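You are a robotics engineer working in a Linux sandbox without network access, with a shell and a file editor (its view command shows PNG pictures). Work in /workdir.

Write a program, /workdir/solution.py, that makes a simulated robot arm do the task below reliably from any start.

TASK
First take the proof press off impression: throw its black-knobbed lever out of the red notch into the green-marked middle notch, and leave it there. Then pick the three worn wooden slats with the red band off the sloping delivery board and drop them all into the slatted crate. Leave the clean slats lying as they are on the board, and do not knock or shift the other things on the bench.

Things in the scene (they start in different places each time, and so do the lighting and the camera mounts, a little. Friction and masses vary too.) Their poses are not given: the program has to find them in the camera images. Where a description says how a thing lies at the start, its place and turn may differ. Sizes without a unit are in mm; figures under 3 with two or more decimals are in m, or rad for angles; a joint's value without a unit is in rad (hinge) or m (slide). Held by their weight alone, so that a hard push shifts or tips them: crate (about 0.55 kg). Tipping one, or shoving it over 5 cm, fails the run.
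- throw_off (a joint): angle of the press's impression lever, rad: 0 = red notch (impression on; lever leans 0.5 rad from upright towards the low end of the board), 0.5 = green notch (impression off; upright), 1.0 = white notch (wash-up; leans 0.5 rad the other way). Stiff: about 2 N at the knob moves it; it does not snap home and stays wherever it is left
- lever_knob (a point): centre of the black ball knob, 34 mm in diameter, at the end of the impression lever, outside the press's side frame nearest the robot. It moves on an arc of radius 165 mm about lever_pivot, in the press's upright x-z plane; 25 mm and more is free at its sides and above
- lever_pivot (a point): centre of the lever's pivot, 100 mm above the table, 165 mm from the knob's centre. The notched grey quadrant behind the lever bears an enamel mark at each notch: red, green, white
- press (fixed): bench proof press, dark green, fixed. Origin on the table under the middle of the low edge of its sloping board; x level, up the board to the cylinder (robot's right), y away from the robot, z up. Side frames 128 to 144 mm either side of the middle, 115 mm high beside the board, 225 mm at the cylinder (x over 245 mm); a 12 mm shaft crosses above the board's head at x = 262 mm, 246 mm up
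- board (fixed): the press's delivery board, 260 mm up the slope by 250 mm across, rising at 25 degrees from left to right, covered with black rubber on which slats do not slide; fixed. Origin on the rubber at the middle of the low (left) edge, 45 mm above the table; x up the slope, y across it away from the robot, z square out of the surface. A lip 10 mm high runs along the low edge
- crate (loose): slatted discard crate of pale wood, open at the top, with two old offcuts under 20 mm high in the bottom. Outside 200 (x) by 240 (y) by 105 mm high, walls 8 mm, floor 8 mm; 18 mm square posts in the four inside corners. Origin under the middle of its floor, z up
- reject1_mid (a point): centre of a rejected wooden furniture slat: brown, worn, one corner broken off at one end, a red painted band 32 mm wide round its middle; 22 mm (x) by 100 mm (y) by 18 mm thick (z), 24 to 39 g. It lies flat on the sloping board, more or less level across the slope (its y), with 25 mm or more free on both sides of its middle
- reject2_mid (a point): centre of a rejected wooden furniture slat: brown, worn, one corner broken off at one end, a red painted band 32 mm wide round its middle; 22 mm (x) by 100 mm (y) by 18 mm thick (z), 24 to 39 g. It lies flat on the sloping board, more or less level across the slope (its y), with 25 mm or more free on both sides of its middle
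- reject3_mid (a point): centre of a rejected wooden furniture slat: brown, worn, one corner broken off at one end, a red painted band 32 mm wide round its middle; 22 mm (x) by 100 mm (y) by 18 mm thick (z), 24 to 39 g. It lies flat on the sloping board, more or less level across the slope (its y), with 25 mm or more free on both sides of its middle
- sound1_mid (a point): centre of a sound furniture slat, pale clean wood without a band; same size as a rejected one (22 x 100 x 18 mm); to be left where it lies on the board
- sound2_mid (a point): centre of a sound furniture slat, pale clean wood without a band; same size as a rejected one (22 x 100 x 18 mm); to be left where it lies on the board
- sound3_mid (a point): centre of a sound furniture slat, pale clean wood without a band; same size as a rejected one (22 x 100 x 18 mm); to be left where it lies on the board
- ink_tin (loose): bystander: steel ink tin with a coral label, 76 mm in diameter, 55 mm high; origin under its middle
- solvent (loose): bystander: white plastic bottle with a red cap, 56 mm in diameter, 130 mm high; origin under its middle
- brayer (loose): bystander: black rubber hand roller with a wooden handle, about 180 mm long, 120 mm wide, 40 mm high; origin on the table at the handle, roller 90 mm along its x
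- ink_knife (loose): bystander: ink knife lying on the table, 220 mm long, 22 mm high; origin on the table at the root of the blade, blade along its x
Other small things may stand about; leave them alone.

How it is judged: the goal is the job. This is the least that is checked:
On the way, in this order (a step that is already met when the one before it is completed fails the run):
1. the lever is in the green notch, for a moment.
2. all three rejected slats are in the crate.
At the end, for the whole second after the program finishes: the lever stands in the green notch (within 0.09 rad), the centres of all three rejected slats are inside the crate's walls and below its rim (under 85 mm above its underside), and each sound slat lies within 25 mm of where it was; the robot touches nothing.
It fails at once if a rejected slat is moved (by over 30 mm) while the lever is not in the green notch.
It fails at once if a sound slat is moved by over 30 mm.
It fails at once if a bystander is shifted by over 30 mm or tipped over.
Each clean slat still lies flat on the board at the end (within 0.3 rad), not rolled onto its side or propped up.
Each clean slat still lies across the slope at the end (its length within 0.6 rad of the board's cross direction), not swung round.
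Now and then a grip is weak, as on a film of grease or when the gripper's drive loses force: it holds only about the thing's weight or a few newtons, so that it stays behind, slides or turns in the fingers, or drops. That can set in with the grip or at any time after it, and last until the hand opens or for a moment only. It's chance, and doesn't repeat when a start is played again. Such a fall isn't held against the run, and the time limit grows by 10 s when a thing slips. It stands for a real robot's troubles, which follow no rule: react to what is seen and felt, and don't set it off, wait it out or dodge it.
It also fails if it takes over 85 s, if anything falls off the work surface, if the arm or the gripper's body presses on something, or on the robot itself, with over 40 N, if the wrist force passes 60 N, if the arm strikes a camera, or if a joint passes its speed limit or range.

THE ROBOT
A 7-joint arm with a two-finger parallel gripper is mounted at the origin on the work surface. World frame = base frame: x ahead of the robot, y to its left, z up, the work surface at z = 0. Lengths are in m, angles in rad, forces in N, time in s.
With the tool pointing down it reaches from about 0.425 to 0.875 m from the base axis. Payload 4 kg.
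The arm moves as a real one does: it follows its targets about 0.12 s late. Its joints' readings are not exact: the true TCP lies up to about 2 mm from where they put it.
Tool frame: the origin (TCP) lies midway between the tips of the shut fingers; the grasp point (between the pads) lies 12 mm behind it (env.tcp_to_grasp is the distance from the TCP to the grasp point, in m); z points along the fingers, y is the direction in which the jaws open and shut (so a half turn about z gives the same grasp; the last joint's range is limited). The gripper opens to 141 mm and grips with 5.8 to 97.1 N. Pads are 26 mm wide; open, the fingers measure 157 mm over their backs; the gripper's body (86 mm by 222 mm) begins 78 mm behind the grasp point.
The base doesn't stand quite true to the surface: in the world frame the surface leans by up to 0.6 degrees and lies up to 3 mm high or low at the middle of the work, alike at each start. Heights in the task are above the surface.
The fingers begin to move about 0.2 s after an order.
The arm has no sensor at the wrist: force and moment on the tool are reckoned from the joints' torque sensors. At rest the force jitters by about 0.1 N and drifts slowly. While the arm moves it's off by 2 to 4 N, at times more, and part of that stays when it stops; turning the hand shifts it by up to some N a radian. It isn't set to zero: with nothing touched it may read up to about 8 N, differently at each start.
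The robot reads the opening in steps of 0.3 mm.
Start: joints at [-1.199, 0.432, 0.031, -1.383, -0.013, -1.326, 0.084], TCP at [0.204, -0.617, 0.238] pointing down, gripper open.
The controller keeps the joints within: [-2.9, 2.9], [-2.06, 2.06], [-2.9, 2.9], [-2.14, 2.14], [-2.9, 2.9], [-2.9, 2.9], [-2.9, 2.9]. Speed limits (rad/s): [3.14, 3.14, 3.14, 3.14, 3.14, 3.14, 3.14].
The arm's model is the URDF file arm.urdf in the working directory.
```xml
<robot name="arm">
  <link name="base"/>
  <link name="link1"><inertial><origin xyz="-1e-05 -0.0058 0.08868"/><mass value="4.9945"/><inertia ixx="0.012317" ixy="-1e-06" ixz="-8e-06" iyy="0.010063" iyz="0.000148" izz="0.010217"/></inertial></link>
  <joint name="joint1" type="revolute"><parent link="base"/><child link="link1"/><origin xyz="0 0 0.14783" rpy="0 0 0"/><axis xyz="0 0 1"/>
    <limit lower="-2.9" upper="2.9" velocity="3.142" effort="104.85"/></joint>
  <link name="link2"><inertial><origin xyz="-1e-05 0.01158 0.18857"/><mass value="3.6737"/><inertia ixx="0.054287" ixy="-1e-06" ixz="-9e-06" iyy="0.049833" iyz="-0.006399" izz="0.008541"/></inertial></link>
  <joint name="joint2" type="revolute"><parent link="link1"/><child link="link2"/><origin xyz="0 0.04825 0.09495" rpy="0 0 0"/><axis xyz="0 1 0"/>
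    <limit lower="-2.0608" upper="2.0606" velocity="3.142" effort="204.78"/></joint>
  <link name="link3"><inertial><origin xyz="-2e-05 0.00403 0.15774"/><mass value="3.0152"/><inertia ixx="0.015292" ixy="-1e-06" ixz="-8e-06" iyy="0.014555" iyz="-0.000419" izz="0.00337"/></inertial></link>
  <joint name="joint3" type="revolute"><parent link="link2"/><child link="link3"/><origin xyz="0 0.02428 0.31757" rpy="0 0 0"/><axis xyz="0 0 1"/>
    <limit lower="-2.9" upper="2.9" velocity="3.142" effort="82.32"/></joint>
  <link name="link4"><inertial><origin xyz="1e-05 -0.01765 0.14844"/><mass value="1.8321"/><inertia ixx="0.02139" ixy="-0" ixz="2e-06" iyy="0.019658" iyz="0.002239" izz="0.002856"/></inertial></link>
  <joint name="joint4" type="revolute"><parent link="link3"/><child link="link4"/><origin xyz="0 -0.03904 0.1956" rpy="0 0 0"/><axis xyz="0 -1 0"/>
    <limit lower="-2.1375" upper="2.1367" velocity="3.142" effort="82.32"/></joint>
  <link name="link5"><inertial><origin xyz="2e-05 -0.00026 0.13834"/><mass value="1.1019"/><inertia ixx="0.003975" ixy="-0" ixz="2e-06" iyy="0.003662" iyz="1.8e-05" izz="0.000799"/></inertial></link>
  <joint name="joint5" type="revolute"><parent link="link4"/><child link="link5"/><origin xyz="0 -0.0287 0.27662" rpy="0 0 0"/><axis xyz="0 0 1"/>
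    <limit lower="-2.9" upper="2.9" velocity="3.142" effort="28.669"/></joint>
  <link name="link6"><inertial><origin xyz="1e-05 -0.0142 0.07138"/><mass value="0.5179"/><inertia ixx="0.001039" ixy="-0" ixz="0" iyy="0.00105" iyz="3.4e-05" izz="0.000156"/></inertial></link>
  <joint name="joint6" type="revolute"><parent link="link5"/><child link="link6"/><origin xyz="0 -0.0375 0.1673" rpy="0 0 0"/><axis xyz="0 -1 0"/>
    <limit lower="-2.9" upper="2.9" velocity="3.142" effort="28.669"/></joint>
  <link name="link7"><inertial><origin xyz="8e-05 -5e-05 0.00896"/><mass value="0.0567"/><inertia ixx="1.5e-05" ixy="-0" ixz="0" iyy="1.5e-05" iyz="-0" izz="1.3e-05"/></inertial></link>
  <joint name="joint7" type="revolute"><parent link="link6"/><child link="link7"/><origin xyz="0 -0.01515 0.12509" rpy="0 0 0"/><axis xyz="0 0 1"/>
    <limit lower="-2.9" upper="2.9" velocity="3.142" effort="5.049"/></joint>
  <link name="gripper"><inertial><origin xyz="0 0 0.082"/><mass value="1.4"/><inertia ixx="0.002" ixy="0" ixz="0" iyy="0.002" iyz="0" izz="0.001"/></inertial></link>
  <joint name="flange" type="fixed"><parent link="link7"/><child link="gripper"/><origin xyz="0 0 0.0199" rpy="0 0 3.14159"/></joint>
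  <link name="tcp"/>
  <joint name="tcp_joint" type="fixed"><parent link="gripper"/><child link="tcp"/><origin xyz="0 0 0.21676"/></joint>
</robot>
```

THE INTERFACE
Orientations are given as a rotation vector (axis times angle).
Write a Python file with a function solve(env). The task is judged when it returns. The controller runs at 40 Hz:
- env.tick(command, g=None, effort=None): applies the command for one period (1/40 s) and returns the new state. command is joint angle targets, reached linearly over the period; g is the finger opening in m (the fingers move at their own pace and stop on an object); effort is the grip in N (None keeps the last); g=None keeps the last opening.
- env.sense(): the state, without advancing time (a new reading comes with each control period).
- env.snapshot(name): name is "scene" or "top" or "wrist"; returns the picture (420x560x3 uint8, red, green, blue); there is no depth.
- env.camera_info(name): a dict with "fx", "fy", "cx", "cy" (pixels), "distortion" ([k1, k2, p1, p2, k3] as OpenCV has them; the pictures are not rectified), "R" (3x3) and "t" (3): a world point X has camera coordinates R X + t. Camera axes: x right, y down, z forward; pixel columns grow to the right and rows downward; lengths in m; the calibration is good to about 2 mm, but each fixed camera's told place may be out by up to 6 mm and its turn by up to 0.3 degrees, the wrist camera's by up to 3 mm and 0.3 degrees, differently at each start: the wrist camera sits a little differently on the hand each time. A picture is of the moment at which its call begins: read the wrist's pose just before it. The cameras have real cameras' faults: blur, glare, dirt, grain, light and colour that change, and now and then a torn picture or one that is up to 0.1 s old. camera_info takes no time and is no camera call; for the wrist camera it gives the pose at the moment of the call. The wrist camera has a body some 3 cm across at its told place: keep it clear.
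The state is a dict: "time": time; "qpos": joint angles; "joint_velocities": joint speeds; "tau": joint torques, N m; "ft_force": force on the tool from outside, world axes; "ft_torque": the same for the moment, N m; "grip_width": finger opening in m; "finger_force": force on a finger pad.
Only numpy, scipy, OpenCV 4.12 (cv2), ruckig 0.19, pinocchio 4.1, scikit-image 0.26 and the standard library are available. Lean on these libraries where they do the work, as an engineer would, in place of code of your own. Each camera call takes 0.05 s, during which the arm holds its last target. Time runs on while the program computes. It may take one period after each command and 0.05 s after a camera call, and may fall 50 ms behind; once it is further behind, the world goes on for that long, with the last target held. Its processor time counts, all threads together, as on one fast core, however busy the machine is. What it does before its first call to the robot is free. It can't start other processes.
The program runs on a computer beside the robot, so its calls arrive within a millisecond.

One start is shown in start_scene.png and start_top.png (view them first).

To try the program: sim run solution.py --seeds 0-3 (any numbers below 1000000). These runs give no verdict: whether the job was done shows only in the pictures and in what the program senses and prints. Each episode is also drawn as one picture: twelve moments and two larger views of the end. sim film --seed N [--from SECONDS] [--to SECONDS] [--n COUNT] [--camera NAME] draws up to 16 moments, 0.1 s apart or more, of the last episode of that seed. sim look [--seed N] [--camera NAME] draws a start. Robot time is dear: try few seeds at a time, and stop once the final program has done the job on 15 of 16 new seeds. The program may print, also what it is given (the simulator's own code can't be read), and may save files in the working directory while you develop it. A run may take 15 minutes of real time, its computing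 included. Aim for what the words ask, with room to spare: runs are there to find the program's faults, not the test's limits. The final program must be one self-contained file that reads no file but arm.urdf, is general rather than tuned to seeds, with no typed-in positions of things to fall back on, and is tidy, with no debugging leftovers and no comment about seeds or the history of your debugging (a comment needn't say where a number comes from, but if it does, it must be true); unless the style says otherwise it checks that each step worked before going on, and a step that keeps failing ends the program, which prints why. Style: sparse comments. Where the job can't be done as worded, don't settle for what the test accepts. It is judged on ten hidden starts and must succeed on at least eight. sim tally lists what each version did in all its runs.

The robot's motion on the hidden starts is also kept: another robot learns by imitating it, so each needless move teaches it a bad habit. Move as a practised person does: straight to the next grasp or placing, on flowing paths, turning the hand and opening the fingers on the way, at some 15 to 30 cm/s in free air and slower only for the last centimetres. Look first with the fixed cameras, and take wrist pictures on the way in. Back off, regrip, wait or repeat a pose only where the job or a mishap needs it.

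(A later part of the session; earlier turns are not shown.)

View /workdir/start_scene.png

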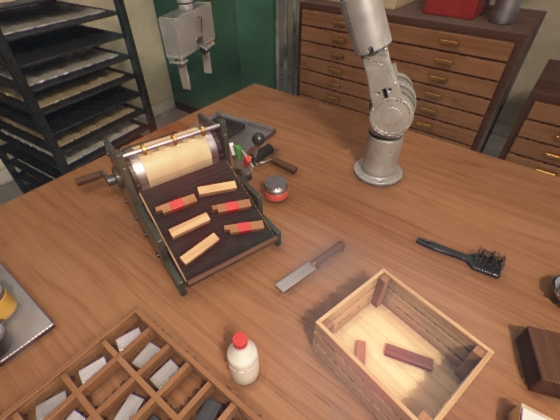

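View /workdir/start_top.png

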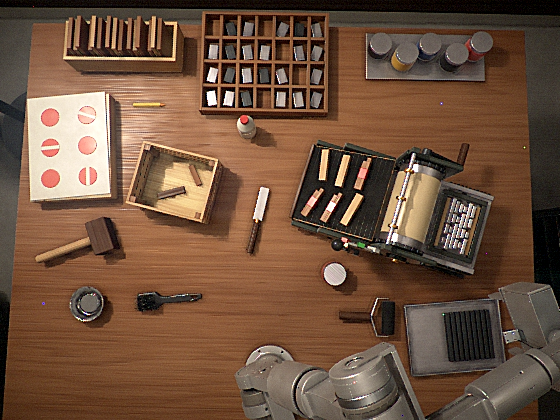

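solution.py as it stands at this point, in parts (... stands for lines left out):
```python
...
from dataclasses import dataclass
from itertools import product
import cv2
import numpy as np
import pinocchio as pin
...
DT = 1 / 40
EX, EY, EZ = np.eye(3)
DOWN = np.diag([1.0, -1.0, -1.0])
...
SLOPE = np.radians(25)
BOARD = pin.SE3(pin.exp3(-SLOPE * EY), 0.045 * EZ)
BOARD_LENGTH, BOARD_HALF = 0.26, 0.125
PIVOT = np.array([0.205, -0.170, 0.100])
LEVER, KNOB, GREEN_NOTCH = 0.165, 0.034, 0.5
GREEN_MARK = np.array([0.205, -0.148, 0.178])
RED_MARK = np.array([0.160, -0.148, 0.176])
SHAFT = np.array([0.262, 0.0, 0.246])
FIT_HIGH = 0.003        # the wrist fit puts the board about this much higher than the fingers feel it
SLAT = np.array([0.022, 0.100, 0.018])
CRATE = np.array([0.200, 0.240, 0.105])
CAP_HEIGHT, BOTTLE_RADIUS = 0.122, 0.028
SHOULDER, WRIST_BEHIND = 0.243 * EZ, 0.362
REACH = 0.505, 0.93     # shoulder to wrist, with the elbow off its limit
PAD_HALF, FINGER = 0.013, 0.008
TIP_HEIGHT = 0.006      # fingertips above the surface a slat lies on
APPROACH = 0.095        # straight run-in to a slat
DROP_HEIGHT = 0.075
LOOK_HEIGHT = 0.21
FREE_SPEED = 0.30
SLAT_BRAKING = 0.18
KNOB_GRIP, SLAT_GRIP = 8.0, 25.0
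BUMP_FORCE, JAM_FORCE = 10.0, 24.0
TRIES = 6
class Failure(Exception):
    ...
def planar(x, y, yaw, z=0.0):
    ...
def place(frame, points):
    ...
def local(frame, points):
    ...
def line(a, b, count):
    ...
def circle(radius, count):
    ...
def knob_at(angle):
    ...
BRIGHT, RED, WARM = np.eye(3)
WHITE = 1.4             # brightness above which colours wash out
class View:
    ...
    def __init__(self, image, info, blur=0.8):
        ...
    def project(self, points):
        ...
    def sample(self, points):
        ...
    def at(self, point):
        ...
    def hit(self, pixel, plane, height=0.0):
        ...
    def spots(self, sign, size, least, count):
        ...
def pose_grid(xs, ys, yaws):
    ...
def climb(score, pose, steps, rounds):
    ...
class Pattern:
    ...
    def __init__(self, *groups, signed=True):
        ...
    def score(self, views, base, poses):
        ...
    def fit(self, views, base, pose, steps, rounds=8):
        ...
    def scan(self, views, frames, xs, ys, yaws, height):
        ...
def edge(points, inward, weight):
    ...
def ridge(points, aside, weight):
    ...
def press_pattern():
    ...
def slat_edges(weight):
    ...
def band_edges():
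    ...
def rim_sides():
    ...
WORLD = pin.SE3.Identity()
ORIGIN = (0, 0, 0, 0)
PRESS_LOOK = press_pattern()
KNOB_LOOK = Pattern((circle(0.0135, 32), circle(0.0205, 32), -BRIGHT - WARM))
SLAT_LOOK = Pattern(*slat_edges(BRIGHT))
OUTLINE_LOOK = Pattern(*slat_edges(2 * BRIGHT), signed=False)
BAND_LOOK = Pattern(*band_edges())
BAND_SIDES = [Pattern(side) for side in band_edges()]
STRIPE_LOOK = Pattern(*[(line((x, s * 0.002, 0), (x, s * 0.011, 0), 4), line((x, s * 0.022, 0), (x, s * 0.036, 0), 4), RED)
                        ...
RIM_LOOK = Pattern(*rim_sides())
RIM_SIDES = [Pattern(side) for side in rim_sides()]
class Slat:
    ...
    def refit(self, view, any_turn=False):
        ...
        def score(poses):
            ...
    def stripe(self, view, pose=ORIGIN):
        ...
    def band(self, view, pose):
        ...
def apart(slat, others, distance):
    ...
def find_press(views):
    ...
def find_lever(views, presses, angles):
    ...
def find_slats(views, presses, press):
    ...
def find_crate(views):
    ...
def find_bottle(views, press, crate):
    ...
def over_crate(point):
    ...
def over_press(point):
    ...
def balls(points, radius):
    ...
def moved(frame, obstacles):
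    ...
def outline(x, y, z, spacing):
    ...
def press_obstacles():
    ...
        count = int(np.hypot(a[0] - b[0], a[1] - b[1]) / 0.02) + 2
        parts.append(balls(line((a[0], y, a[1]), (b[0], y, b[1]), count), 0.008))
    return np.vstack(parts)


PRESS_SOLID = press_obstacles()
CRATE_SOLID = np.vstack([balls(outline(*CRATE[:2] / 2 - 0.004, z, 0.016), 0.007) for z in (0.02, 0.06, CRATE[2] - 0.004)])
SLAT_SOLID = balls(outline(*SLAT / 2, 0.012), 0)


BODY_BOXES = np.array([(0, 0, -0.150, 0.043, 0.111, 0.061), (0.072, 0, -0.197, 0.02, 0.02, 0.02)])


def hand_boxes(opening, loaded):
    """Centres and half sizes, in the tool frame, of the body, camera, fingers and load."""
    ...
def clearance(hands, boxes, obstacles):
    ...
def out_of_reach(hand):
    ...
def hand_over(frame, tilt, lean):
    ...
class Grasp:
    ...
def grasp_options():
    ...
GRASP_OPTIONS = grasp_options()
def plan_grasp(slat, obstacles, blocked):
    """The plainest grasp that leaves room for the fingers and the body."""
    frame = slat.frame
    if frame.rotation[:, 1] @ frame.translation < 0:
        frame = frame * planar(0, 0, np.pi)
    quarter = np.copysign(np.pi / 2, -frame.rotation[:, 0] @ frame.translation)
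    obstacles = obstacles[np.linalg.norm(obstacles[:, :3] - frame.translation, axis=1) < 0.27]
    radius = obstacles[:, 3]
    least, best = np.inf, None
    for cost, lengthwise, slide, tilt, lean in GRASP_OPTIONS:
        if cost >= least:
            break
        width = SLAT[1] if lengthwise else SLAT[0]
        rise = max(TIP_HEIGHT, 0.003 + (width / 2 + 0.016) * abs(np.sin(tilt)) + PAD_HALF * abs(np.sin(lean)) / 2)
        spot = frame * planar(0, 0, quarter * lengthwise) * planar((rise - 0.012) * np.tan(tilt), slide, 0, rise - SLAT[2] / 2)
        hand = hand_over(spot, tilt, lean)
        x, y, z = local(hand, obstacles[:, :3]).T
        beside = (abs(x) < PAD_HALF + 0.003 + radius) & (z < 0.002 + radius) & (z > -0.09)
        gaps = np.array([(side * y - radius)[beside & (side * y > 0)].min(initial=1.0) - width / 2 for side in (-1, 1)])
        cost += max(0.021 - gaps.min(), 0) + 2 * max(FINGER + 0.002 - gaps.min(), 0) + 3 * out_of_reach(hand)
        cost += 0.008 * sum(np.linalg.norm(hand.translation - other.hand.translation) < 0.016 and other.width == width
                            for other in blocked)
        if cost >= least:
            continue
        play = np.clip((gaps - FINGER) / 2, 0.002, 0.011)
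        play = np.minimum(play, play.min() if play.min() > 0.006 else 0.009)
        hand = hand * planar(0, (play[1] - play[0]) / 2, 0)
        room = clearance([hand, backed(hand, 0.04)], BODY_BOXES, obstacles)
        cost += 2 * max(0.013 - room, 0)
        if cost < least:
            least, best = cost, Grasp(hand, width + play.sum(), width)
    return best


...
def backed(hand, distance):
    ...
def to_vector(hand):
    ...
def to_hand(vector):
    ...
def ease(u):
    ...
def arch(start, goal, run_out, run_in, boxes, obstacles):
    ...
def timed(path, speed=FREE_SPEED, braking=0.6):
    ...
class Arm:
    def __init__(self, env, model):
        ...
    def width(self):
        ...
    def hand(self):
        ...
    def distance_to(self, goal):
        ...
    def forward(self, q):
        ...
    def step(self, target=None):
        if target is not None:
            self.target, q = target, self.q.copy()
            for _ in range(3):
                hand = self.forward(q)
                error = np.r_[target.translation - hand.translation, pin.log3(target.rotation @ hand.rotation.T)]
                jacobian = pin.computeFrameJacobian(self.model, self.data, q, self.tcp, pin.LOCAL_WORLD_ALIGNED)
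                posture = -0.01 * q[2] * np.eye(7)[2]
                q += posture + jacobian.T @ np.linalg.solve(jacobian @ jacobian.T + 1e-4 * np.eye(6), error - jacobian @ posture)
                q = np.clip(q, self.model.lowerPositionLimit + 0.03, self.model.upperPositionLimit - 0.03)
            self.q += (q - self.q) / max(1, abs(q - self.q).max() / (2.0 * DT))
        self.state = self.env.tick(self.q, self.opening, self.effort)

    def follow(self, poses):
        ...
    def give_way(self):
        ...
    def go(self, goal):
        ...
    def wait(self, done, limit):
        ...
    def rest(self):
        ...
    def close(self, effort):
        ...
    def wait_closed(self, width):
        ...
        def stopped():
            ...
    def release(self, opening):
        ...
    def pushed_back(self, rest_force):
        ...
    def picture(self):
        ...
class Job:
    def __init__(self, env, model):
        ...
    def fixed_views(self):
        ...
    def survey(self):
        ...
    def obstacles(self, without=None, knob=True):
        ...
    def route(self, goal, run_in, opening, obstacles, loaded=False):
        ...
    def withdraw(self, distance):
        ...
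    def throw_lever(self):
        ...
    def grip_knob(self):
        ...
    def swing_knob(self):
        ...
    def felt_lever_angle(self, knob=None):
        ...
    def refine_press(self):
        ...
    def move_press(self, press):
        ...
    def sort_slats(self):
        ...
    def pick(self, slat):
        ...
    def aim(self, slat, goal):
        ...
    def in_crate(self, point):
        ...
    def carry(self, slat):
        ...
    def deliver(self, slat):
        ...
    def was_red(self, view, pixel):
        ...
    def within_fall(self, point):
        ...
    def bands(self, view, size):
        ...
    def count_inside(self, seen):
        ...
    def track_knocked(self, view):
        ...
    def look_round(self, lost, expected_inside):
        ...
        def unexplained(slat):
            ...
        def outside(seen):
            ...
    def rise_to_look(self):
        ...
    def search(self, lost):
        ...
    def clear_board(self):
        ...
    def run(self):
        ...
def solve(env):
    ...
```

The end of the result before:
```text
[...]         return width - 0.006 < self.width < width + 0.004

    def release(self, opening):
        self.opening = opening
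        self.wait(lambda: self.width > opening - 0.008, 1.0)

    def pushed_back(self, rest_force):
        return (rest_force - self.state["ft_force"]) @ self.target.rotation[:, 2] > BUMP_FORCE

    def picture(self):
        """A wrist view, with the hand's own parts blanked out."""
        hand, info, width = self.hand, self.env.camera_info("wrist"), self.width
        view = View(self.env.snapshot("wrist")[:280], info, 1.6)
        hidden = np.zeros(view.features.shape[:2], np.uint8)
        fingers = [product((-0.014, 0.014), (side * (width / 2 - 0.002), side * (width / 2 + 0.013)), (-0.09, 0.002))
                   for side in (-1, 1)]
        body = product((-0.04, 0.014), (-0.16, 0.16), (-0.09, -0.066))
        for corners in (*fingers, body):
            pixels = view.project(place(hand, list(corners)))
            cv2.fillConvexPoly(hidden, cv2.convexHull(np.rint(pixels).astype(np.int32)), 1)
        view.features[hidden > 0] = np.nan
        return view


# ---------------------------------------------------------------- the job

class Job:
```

```bash
cd /workdir; python3 - <<'E'
s=open('solution.py').read()
def rep(a,b):
    global s
    assert s.count(a)==1,(a,s.count(a))
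    s=s.replace(a,b)
rep('''        spot = frame * planar(0, 0, quarter * lengthwise) * planar((rise - 0.012) * np.tan(tilt), slide, 0, rise - SLAT[2] / 2)
        hand = hand_over(spot, tilt, lean)
''','''        tips = planar((rise - 0.012) * np.tan(tilt), slide, 0, rise - SLAT[2] / 2)
        hand = hand_over(frame * planar(0, 0, quarter * lengthwise) * tips, tilt, lean)
''')
rep('''                q += posture + jacobian.T @ np.linalg.solve(jacobian @ jacobian.T + 1e-4 * np.eye(6), error - jacobian @ posture)
''','''                damped = jacobian @ jacobian.T + 1e-4 * np.eye(6)
                q += posture + jacobian.T @ np.linalg.solve(damped, error - jacobian @ posture)
''')
rep("0.012), 0)\n\n\nBODY_BOXES","0.012), 0)\nBODY_BOXES")
open('solution.py','w').write(s)
E
cat > dev/ends.py <<'E'
import cv2,glob,os,sys,numpy as np
T=[]
for s in range(int(sys.argv[1]),int(sys.argv[2])+1):
    f=max(glob.glob(f'/workdir/pics/film_*_{s}.png'),key=os.path.getmtime);a=cv2.imread(f)
    z=lambda x,w:cv2.resize(x,(w,250),interpolation=cv2.INTER_CUBIC)
    t=np.hstack([z(a[50:225,15:240],322),z(a[500:675,915:1140],322),z(a[770:1010,690:1120],448)]);cv2.putText(t,str(s),(4,20),0,.7,(0,255,255),2);T.append(t)
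cv2.imwrite('/workdir/pics/z.png',np.vstack([np.hstack(T[k:k+2]) for k in range(0,len(T),2)]))
E
sim run solution.py --seeds 200-207 | grep -v 'drawn\|printed' | sed 's/(forces smoothed.*limit)//'; python3 dev/ends.py 200 207
```

View /workdir/pics/z.png

```text
seed 200: ran (26.92 s, 0.24 s of it while the program computed)
  peaks : {'wrist_N': 9.77, 'joint_speed': 0.39}
    done: lever at 0.49 rad, 3 slats let go in the crate, 3 red bands seen in it
seed 201: ran (25.53 s, 0.23 s of it while the program computed)
  peaks : {'wrist_N': 9.15, 'joint_speed': 0.43}
    done: lever at 0.51 rad, 3 slats let go in the crate, 3 red bands seen in it
seed 202: ran (27.17 s, 0.22 s of it while the program computed)
  peaks : {'wrist_N': 8.1, 'joint_speed': 0.53}
    done: lever at 0.49 rad, 3 slats let go in the crate, 3 red bands seen in it
seed 203: ran (53.07 s, 0.57 s of it while the program computed)
  peaks : {'wrist_N': 19.87, 'joint_speed': 0.63}
    the slat was missed; looking for it
    the hand met something and gave way
    the slat was missed; looking for it
    the hand met something and gave way
    the slat was missed; looking for it
    the hand met something and gave way
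    the slat was missed; looking for it
    the slat was missed; looking for it
    the hand met something and gave way
    the slat was missed; looking for it
    stopped: a rejected slat could not be brought to the crate
seed 204: ran (25.31 s, 0.21 s of it while the program computed)
  peaks : {'wrist_N': 9.13, 'joint_speed': 0.39}
    done: lever at 0.51 rad, 3 slats let go in the crate, 4 red bands seen in it
seed 205: ran (29.68 s, 0.21 s of it while the program computed)
  peaks : {'wrist_N': 7.86, 'joint_speed': 0.47}
    the slat was lost from the grip; looking for it
    done: lever at 0.48 rad, 3 slats let go in the crate, 3 red bands seen in it
seed 206: ran (25.49 s, 0.17 s of it while the program computed)
  peaks : {'wrist_N': 8.28, 'joint_speed': 0.36}
    done: lever at 0.50 rad, 3 slats let go in the crate, 3 red bands seen in it
seed 207: ran (26.23 s, 0.21 s of it while the program computed)
  peaks : {'wrist_N': 7.64, 'joint_speed': 0.4}
    done: lever at 0.50 rad, 3 slats let go in the crate, 3 red bands seen in it
8 run
```

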